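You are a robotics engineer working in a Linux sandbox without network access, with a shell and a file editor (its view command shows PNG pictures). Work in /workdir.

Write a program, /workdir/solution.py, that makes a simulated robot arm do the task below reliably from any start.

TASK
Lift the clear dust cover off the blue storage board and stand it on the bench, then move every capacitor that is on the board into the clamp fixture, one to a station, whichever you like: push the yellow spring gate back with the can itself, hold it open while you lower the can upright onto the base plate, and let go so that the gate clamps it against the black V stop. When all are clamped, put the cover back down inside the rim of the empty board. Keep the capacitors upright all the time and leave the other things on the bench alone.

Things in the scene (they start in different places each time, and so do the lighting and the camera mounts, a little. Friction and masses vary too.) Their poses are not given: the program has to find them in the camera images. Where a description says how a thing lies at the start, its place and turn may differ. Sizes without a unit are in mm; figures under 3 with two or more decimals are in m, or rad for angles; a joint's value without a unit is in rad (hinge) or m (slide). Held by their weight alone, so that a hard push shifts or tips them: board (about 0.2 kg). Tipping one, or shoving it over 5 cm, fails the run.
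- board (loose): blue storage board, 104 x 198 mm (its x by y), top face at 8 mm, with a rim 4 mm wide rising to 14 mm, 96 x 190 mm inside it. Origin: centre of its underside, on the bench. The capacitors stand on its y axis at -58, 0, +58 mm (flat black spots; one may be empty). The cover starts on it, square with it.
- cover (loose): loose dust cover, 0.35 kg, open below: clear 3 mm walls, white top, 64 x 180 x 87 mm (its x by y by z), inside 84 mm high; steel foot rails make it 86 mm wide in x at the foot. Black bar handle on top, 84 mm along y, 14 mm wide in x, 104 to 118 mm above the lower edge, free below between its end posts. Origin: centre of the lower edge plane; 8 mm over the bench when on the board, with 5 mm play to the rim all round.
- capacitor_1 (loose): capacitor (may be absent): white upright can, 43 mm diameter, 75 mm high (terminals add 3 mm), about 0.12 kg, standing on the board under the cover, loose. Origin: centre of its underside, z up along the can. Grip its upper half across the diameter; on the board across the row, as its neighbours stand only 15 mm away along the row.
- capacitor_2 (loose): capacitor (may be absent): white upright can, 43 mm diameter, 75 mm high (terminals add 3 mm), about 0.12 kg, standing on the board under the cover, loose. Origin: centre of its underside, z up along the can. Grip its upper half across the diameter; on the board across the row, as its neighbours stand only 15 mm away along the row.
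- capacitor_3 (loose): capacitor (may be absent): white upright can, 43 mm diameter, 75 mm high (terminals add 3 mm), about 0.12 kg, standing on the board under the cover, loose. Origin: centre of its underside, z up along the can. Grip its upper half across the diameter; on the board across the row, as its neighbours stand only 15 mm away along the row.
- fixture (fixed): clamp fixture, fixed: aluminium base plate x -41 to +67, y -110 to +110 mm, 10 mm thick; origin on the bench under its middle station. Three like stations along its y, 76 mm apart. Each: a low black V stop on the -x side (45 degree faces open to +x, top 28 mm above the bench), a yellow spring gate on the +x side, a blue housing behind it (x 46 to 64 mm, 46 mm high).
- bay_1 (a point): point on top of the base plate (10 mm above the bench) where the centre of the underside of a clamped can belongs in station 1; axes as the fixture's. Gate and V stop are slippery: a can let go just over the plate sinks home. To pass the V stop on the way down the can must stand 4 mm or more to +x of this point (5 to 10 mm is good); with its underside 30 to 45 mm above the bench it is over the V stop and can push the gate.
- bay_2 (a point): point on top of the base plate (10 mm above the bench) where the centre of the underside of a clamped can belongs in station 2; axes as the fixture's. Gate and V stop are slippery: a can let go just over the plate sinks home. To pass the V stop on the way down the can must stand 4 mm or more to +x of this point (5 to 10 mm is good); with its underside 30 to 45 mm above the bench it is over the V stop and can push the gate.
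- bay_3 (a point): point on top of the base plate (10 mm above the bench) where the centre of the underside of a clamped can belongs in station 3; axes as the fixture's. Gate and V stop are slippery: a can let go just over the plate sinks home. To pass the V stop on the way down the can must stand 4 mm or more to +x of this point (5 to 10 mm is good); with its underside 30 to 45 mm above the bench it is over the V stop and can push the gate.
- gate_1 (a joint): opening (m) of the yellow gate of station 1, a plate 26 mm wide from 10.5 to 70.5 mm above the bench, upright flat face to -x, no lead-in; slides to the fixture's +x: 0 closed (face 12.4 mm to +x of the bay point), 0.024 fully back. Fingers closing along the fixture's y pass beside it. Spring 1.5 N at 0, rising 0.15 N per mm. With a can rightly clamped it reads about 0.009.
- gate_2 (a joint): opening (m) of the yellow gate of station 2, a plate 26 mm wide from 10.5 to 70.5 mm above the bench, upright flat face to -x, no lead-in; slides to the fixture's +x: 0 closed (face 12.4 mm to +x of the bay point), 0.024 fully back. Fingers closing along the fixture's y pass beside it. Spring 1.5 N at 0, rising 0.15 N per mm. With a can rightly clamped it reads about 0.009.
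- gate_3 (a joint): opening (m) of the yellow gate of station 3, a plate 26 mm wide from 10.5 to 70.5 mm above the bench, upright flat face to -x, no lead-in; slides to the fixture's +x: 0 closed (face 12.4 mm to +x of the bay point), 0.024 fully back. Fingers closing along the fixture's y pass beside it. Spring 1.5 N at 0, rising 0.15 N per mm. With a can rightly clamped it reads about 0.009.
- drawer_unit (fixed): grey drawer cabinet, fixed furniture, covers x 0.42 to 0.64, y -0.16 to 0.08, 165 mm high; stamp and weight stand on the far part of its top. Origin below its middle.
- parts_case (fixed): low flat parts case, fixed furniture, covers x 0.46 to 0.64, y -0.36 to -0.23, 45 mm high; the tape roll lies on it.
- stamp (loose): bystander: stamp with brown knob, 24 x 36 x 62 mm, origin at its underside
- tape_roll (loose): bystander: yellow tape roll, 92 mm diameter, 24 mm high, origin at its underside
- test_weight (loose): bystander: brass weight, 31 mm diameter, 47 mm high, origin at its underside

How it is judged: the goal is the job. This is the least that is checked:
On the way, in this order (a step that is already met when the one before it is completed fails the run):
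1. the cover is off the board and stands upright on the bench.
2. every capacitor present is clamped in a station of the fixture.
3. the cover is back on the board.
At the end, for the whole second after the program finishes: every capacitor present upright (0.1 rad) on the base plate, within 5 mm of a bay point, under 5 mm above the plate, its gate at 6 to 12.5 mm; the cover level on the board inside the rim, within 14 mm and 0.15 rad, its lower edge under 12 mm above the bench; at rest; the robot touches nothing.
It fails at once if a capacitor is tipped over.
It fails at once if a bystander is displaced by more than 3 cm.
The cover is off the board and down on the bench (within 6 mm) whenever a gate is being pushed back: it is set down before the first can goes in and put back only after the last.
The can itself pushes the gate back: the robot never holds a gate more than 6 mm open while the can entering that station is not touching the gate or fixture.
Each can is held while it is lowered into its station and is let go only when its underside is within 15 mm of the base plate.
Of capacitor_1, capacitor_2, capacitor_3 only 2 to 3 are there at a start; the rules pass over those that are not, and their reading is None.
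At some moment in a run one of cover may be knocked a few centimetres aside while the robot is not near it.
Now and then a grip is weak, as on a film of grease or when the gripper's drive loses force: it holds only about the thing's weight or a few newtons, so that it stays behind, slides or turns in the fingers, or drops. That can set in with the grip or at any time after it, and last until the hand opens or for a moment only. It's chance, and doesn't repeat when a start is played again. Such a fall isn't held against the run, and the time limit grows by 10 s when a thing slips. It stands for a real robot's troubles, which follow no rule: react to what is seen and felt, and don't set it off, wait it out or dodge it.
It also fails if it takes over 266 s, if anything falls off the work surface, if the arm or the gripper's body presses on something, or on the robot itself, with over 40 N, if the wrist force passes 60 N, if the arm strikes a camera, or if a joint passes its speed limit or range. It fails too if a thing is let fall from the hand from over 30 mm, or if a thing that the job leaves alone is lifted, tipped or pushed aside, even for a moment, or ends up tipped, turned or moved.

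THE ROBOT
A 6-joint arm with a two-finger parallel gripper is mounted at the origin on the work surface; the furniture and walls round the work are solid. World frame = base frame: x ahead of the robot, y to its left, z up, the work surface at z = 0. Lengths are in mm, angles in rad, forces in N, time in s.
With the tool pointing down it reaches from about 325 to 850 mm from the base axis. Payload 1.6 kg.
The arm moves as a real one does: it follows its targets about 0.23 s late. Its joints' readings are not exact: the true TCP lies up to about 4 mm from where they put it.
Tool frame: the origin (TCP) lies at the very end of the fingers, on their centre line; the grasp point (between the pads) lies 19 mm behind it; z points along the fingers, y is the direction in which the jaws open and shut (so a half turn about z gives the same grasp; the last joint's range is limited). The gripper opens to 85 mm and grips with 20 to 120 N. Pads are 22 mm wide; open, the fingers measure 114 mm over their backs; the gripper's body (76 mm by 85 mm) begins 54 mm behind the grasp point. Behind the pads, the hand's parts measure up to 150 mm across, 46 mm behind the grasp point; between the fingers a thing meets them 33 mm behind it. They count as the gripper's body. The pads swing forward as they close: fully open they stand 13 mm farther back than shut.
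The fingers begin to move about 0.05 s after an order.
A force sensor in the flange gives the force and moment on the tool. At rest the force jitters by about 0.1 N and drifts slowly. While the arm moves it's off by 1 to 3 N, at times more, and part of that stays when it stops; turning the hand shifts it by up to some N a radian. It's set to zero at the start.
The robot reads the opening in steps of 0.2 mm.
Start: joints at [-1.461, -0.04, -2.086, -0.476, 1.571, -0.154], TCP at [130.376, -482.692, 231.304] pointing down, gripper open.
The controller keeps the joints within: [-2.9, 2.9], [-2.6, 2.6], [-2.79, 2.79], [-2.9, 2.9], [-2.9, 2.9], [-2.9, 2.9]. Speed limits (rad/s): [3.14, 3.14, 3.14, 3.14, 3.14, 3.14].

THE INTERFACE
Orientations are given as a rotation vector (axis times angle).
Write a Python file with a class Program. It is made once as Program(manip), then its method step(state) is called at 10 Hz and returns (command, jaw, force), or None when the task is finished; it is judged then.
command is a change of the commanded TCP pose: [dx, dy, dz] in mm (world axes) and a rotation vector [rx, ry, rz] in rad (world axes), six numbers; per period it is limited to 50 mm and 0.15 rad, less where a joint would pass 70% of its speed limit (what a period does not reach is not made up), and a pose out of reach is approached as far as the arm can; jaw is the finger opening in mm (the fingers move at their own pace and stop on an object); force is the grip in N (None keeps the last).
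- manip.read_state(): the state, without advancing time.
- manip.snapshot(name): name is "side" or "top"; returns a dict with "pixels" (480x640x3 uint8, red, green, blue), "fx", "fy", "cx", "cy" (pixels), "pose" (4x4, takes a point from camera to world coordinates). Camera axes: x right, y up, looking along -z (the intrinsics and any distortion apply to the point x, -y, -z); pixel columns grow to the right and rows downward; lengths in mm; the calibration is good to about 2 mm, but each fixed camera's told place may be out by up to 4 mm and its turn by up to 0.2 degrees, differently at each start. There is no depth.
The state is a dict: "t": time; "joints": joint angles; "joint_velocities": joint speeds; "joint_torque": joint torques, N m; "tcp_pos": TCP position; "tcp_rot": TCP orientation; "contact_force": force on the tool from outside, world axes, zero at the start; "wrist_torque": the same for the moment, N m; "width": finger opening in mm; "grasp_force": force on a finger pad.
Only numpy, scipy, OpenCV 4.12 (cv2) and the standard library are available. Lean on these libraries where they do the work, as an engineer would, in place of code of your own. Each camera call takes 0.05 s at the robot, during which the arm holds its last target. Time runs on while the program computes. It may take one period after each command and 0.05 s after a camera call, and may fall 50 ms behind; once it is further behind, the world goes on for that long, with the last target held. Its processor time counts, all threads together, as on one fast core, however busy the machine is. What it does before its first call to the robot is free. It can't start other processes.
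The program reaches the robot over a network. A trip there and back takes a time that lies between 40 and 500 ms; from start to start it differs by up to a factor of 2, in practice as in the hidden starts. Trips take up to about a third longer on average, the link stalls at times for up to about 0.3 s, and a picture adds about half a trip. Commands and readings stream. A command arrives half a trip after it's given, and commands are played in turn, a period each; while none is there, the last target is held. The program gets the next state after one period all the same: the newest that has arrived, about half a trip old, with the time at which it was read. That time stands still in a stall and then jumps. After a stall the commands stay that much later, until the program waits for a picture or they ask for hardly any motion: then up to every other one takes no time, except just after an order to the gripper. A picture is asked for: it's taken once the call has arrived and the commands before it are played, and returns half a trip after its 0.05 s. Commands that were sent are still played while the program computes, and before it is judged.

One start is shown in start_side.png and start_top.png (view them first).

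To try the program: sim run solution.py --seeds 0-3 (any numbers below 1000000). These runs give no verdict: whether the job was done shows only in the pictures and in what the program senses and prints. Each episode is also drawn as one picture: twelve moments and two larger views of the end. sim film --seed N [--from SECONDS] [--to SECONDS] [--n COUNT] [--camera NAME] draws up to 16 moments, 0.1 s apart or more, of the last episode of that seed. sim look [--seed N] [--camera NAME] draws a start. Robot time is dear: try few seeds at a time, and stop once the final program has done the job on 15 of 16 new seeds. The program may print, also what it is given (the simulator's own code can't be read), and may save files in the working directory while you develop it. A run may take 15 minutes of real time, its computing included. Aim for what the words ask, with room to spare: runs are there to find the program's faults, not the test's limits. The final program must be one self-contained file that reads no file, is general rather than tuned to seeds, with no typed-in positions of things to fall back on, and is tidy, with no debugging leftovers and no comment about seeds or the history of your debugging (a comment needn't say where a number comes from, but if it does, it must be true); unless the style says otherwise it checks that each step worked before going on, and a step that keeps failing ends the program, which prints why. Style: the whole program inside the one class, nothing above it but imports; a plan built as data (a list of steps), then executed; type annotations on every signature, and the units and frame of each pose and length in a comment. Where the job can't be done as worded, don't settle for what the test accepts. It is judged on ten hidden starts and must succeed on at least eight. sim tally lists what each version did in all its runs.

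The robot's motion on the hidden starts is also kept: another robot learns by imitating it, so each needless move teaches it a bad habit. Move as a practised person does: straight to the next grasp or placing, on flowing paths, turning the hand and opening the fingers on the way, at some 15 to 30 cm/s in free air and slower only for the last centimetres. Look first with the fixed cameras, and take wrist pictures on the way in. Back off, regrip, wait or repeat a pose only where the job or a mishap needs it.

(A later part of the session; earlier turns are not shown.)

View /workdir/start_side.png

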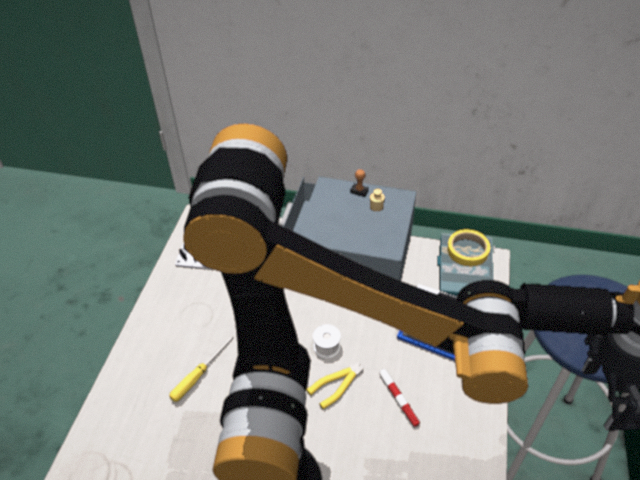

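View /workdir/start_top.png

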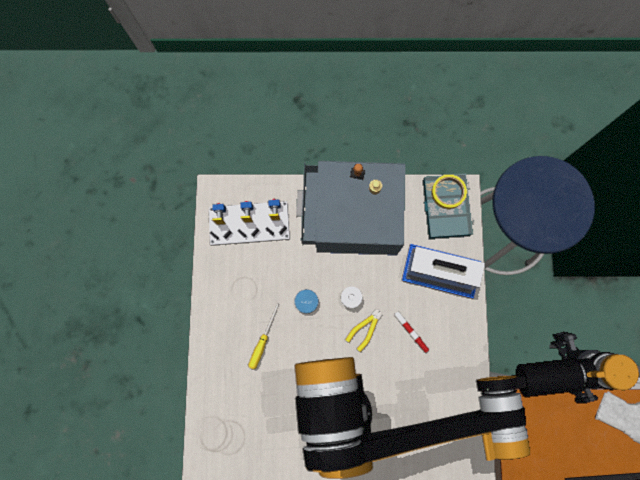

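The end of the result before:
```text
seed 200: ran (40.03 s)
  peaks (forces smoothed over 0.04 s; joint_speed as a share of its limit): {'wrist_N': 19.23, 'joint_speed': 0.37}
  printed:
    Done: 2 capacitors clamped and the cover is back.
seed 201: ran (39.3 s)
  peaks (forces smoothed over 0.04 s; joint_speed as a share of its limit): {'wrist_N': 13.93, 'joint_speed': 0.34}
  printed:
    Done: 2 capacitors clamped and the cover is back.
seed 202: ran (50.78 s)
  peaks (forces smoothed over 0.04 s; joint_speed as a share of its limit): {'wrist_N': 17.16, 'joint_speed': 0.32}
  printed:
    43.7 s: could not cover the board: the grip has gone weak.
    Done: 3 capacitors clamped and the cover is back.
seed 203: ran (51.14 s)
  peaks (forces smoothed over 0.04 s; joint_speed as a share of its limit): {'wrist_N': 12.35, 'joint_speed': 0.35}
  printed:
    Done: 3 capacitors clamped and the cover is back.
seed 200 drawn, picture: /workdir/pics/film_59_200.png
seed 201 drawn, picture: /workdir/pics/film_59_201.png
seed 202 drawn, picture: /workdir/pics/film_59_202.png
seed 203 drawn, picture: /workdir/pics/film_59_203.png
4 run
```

```bash
cd /workdir; cat > ends.py <<'E'
import sys,glob,cv2,numpy as np,os
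rows=[]
for s in sys.argv[1:]:
    f=max(glob.glob(f'pics/film_*_{s}.png'),key=os.path.getmtime);im=cv2.imread(f)
    top=cv2.resize(im[815:1015,150:470],None,fx=2,fy=2,interpolation=cv2.INTER_CUBIC)
    side=cv2.resize(im[800:1066,820:1140],(481,400),interpolation=cv2.INTER_CUBIC)
    r=np.hstack([top,side]);cv2.putText(r,s,(5,25),0,.9,(0,255,255),2);rows.append(r)
cv2.imwrite('a.png',np.vstack(rows))
E
python3 ends.py 200 201 202 203; cp a.png a1.png; sim run solution.py --seeds 204-207; python3 ends.py 204 205 206 207
```

View /workdir/a1.png

View /workdir/a.png

```text
seed 204: ran (61.97 s, 0.18 s of it while the program computed)
  peaks (forces smoothed over 0.04 s; joint_speed as a share of its limit): {'wrist_N': 13.97, 'joint_speed': 0.5}
  printed:
    4.2 s: could not park the cover: it slipped out of the fingers.
    25.2 s: could not clamp a can: the grip has gone weak.
    47.0 s: could not grasp the cover: the cover is not where it should be.
    Done: 3 capacitors clamped and the cover is back.
seed 205: ran (51.9 s, 0.12 s of it while the program computed)
  peaks (forces smoothed over 0.04 s; joint_speed as a share of its limit): {'wrist_N': 17.54, 'joint_speed': 0.29}
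  printed:
    42.5 s: could not grasp the cover: the cover is not where it should be.
    Done: 3 capacitors clamped and the cover is back.
seed 206: ran (39.16 s)
  peaks (forces smoothed over 0.04 s; joint_speed as a share of its limit): {'wrist_N': 16.27, 'joint_speed': 0.37}
  printed:
    Done: 2 capacitors clamped and the cover is back.
seed 207: ran (51.97 s)
  peaks (forces smoothed over 0.04 s; joint_speed as a share of its limit): {'wrist_N': 17.21, 'joint_speed': 0.3}
  printed:
    Done: 3 capacitors clamped and the cover is back.
seed 204 drawn, picture: /workdir/pics/film_63_204.png
seed 205 drawn, picture: /workdir/pics/film_63_205.png
seed 206 drawn, picture: /workdir/pics/film_63_206.png
seed 207 drawn, picture: /workdir/pics/film_63_207.png
4 run
```

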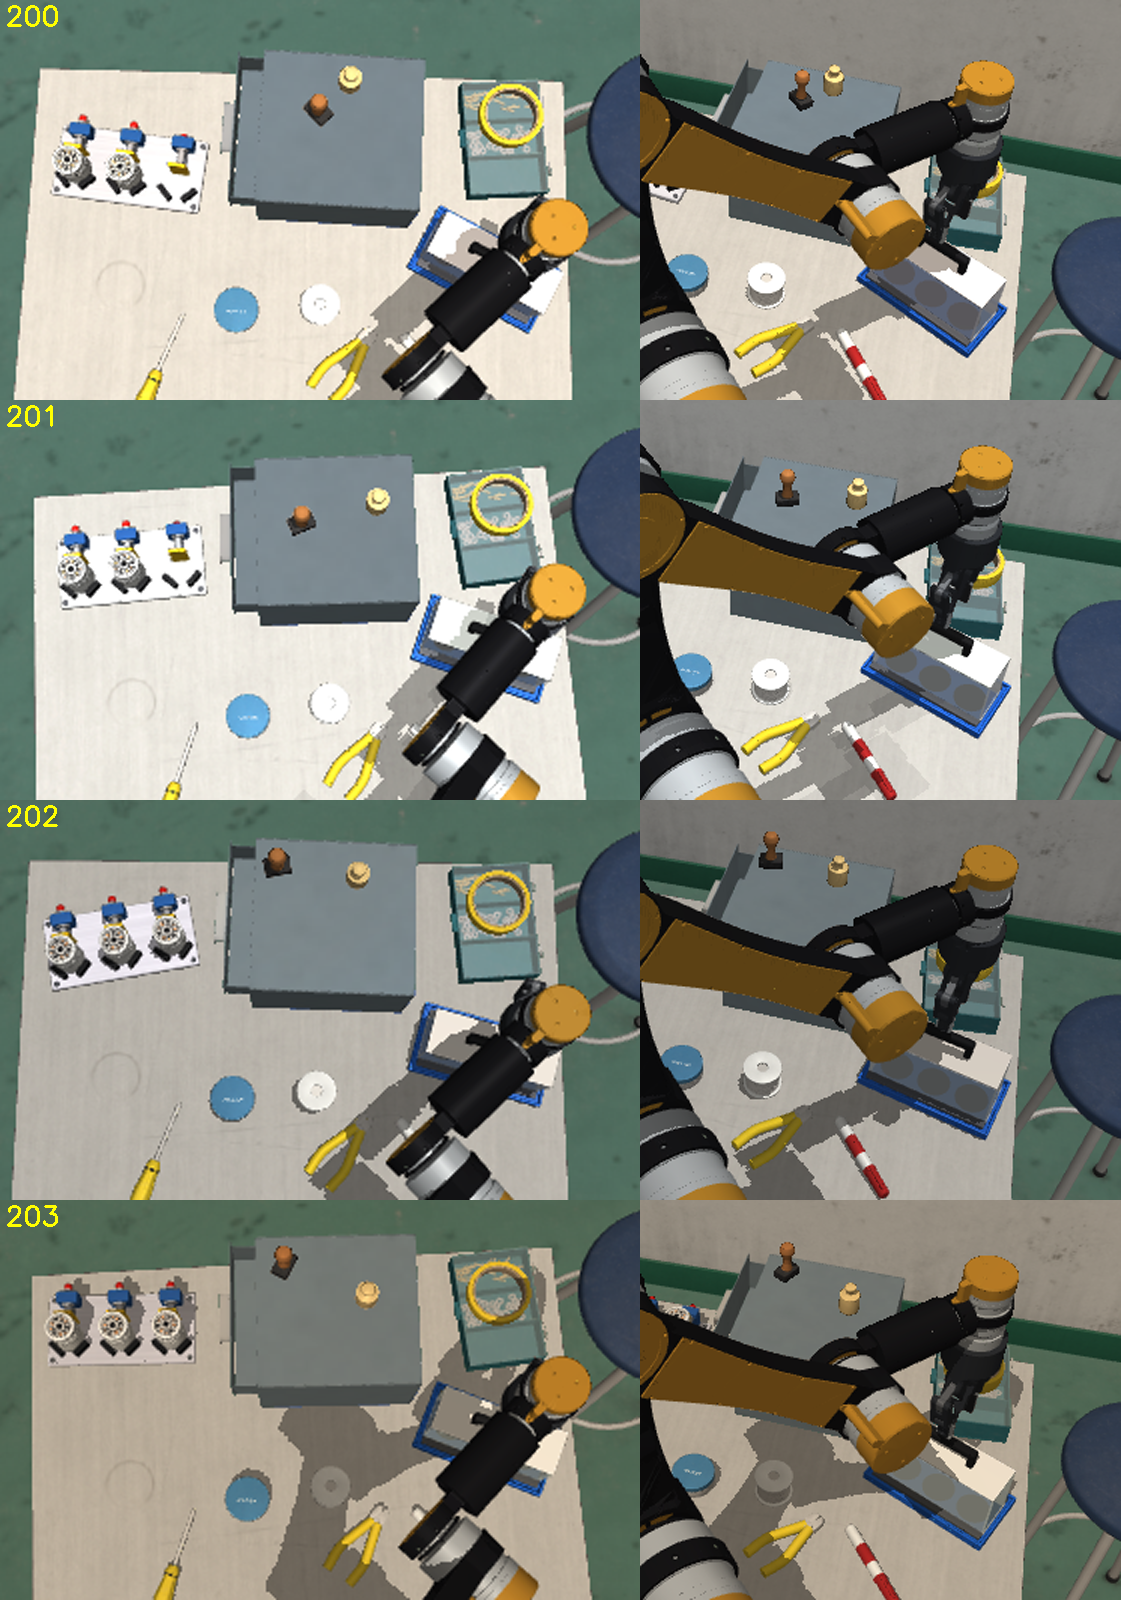

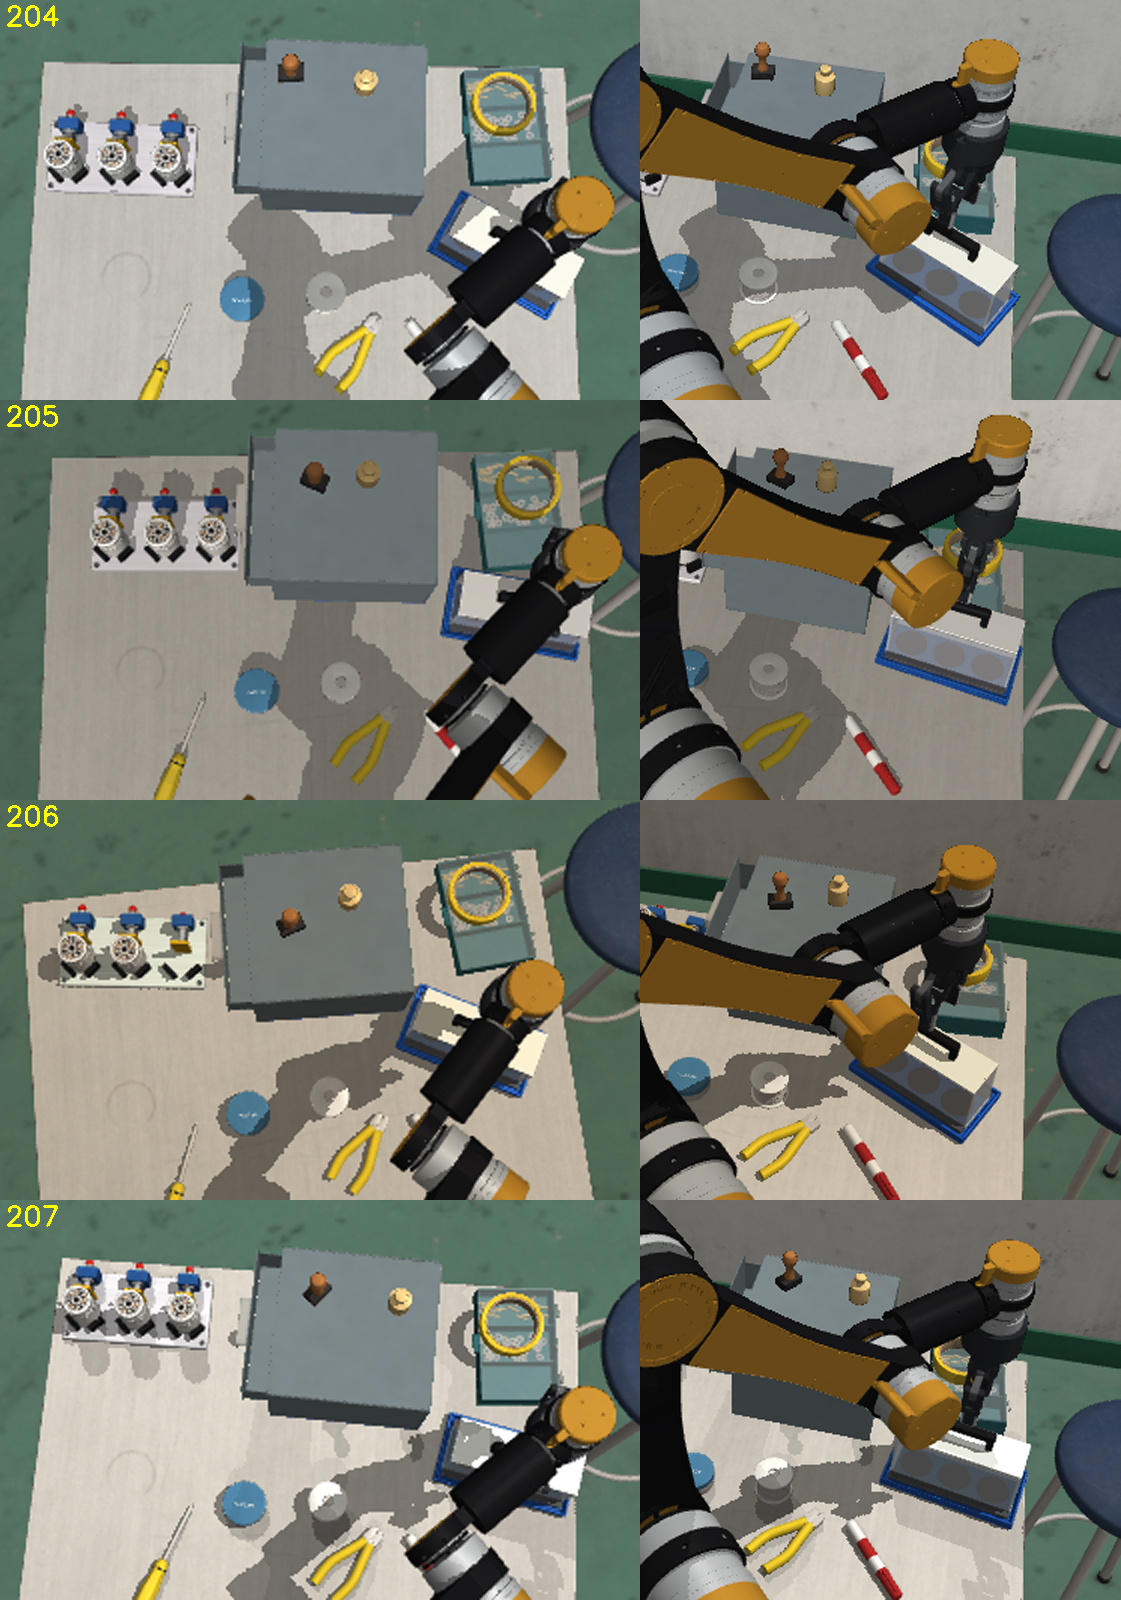

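```bash
cd /workdir; sim run solution.py --seeds 208-211; python3 ends.py 208 209 210 211
```

View /workdir/a.png

```text
seed 208: ran (43.62 s, 0.06 s of it while the program computed)
  peaks (forces smoothed over 0.04 s; joint_speed as a share of its limit): {'wrist_N': 38.38, 'joint_speed': 0.31}
  printed:
    12.2 s: could not clamp a can: the grip has gone weak.
    Done: 2 capacitors clamped and the cover is back.
seed 209: ran (59.19 s)
  peaks (forces smoothed over 0.04 s; joint_speed as a share of its limit): {'wrist_N': 33.49, 'joint_speed': 0.34}
  printed:
    22.5 s: could not clamp a can: the grip has gone weak.
    26.8 s: could not clamp a can: the grip has gone weak.
    Done: 3 capacitors clamped and the cover is back.
seed 210: ran (51.25 s)
  peaks (forces smoothed over 0.04 s; joint_speed as a share of its limit): {'wrist_N': 14.92, 'joint_speed': 0.36}
  printed:
    Done: 3 capacitors clamped and the cover is back.
seed 211: ran (51.18 s)
  peaks (forces smoothed over 0.04 s; joint_speed as a share of its limit): {'wrist_N': 16.34, 'joint_speed': 0.35}
  printed:
    Done: 3 capacitors clamped and the cover is back.
seed 208 drawn, picture: /workdir/pics/film_67_208.png
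seed 209 drawn, picture: /workdir/pics/film_67_209.png
seed 210 drawn, picture: /workdir/pics/film_67_210.png
seed 211 drawn, picture: /workdir/pics/film_67_211.png
4 run
```

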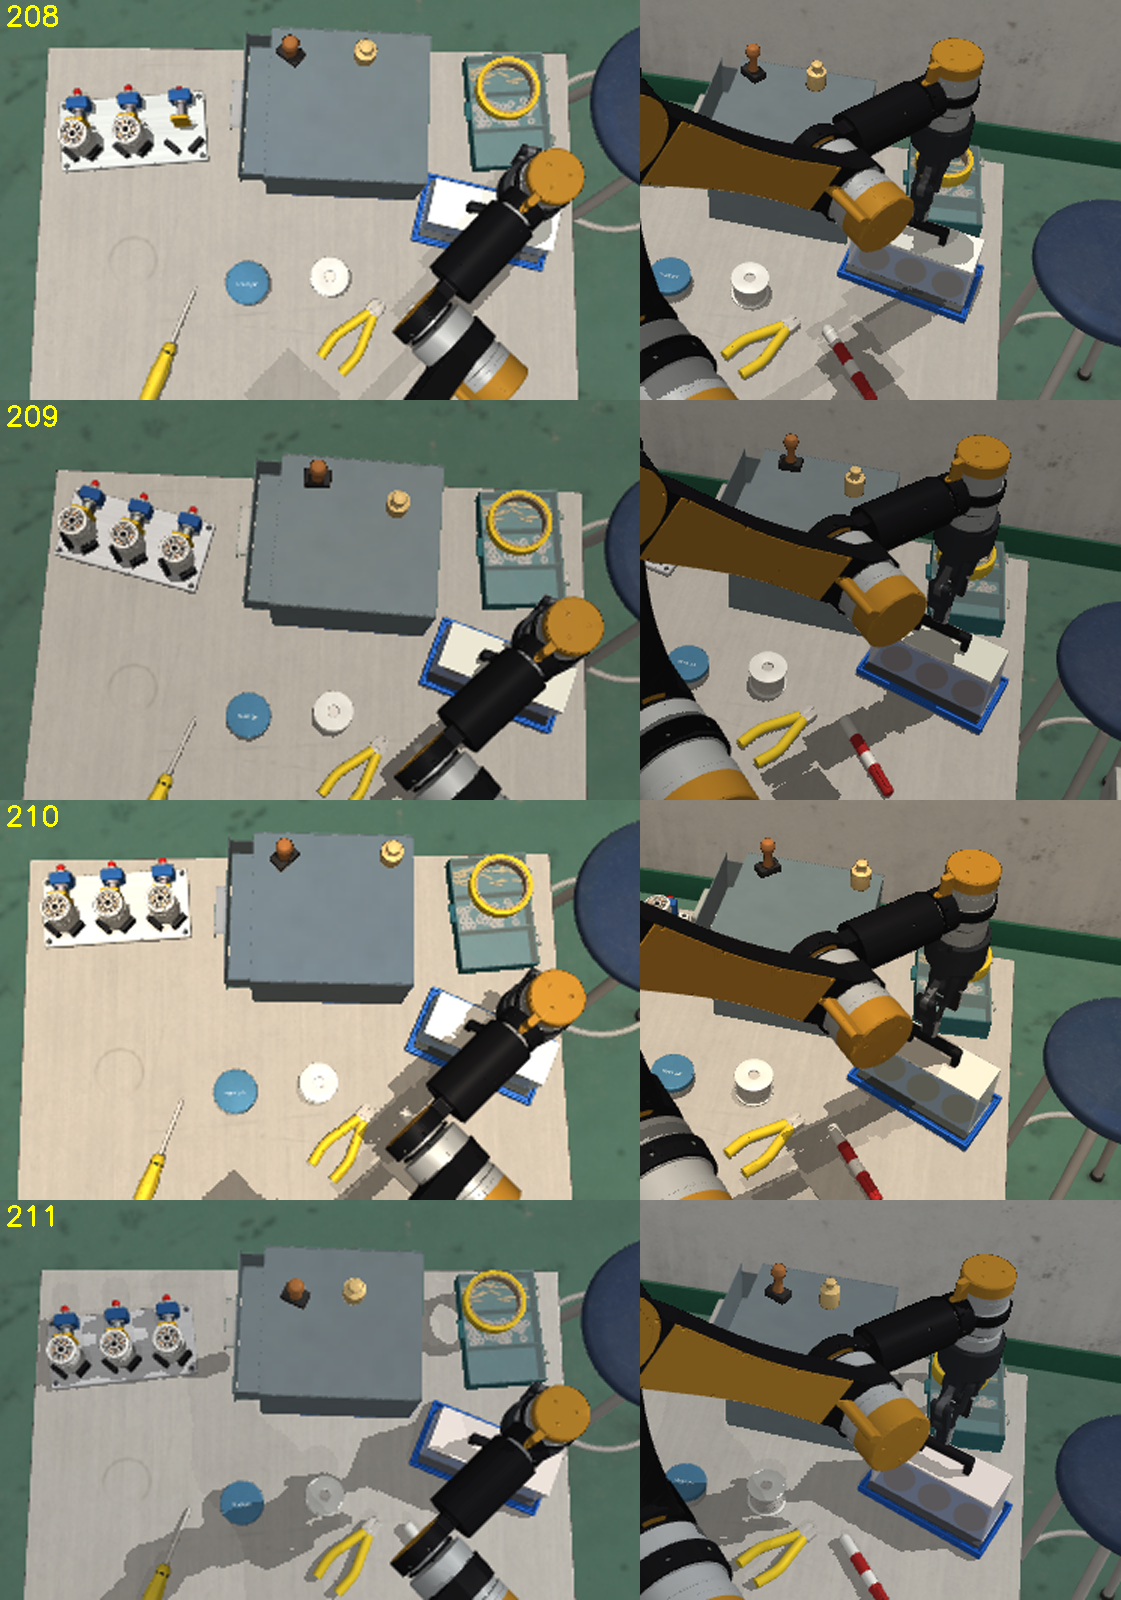

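```bash
cd /workdir; sim film --seed 208 --from 11.5 --to 17.5 --n 16 --camera side; cp pics/$(ls -t pics | head -1) a1.png; sim film --seed 209 --from 22 --to 31.5 --n 16 --camera side; cp pics/$(ls -t pics | head -1) a.png
```

View /workdir/a1.png

View /workdir/a.png

```text
picture: /workdir/pics/part_8_208.png
picture: /workdir/pics/part_9_209.png
```

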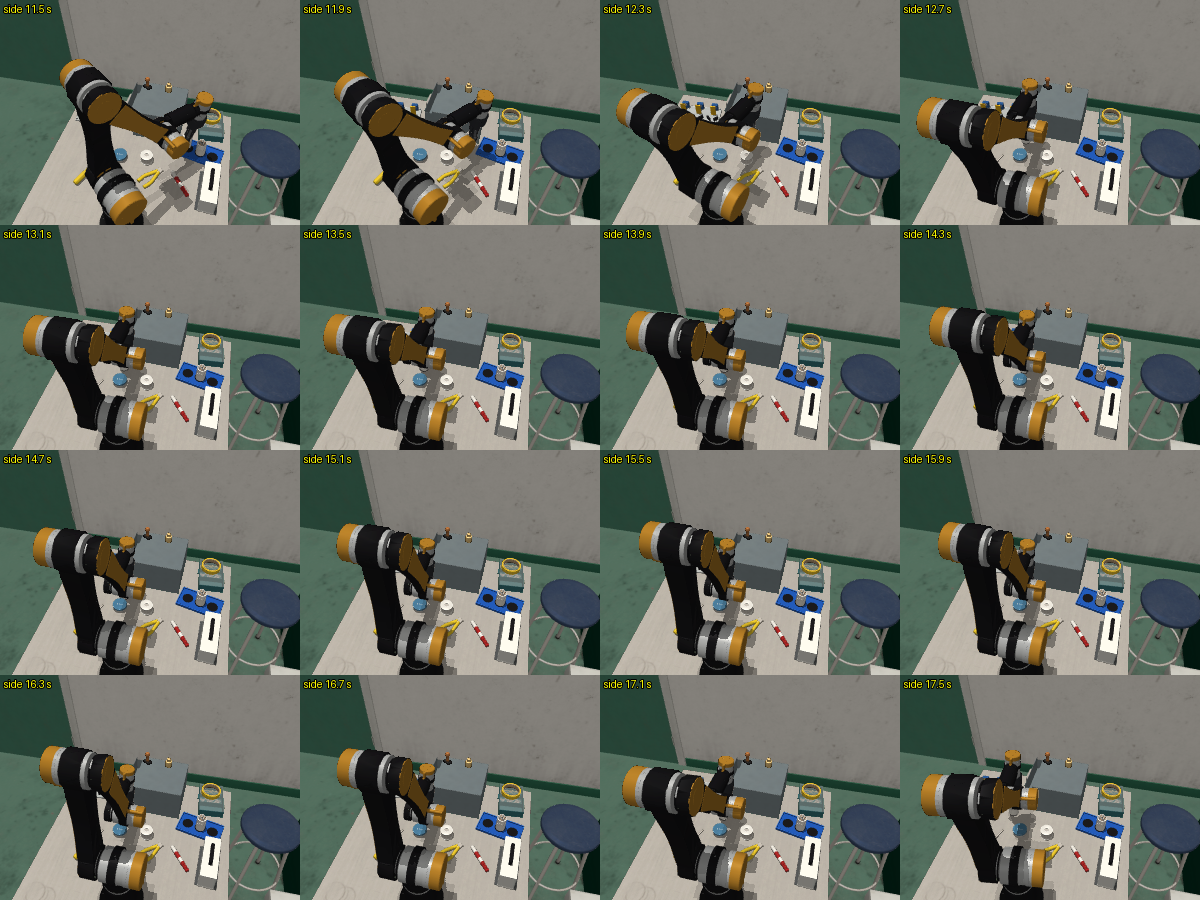

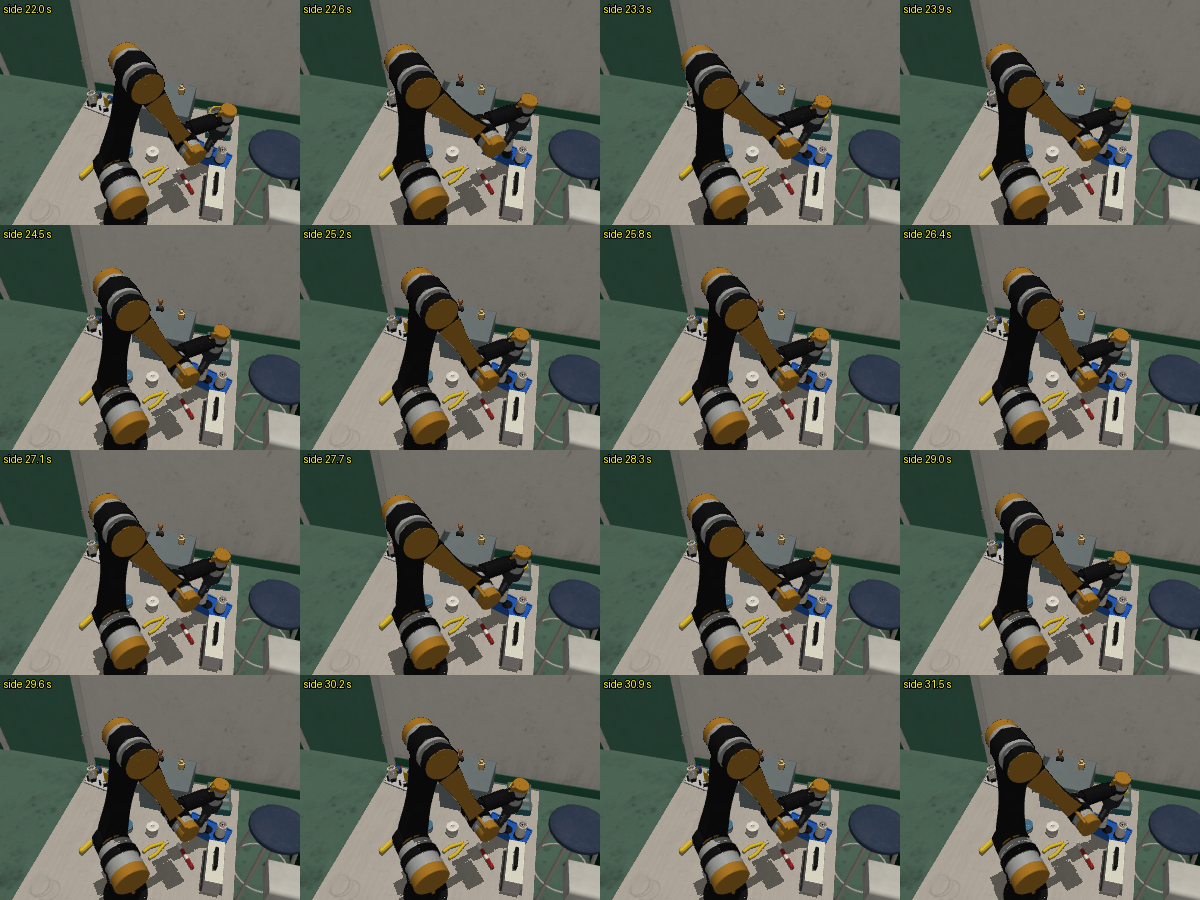

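```bash
cd /workdir; sim run solution.py --seeds 212-215; python3 ends.py 212 213 214 215; sim tally | tail -30
```

View /workdir/a.png

```text
seed 212: ran (53.29 s)
  peaks (forces smoothed over 0.04 s; joint_speed as a share of its limit): {'wrist_N': 18.07, 'joint_speed': 0.34}
  printed:
    3.8 s: could not park the cover: the grip has gone weak.
    Done: 3 capacitors clamped and the cover is back.
seed 213: ran (50.25 s, 0.05 s of it while the program computed)
  peaks (forces smoothed over 0.04 s; joint_speed as a share of its limit): {'wrist_N': 15.71, 'joint_speed': 0.41}
  printed:
    Done: 3 capacitors clamped and the cover is back.
seed 214: ran (40.56 s)
  peaks (forces smoothed over 0.04 s; joint_speed as a share of its limit): {'wrist_N': 12.8, 'joint_speed': 0.4}
  printed:
    Done: 2 capacitors clamped and the cover is back.
seed 215: ran (54.27 s, 0.18 s of it while the program computed)
  peaks (forces smoothed over 0.04 s; joint_speed as a share of its limit): {'wrist_N': 15.42, 'joint_speed': 0.35}
  printed:
    9.9 s: could not clamp a can: the grip has gone weak.
    22.8 s: could not clamp a can: the grip has gone weak.
    35.1 s: could not clamp a can: the grip has gone weak.
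    Done: 3 capacitors clamped and the cover is back.
seed 212 drawn, picture: /workdir/pics/film_71_212.png
seed 213 drawn, picture: /workdir/pics/film_71_213.png
seed 214 drawn, picture: /workdir/pics/film_71_214.png
seed 215 drawn, picture: /workdir/pics/film_71_215.png
4 run
versions 1-8: 22 runs
version 9, dev.py: 6 runs, on seeds 10-15; peak wrist force 26 N, highest fall 1 mm, largest shift of a thing to be left alone 0 mm
version 10, dev.py: 1 runs, on seeds 4; peak wrist force 18 N, highest fall 0 mm, largest shift of a thing to be left alone 0 mm
version 11, dev.py: 1 runs, on seeds 9; peak wrist force 64 N, highest fall 4 mm, largest shift of a thing to be left alone 0 mm
version 12, dev.py: 1 runs, on seeds 9; peak wrist force 18 N, highest fall 40 mm, largest shift of a thing to be left alone 0 mm
version 13, dev.py: 8 runs, on seeds 20-27; peak wrist force 17 N, highest fall 0 mm, largest shift of a thing to be left alone 0 mm
version 14, dev.py: 1 runs, on seeds 9; peak wrist force 24 N, highest fall 9 mm, largest shift of a thing to be left alone 0 mm
version 15, dev.py: 1 runs, on seeds 9; peak wrist force 40 N, highest fall 15 mm, largest shift of a thing to be left alone 0 mm
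version 16, solution.py: 8 runs, on seeds 100-107; peak wrist force 62 N, highest fall 10 mm, largest shift of a thing to be left alone 0 mm
version 17, dev.py: 1 runs, on seeds 104; peak wrist force 62 N, highest fall 0 mm, largest shift of a thing to be left alone 0 mm
version 18, dev.py: 3 runs, on seeds 103-105; peak wrist force 18 N, highest fall 0 mm, largest shift of a thing to be left alone 0 mm
version 19, dev.py: 2 runs, on seeds 101,103; peak wrist force 27 N, highest fall 0 mm, largest shift of a thing to be left alone 0 mm
version 20, solution.py as it stands: 16 runs, on seeds 200-215; peak wrist force 38 N, highest fall 3 mm, largest shift of a thing to be left alone 0 mm
```

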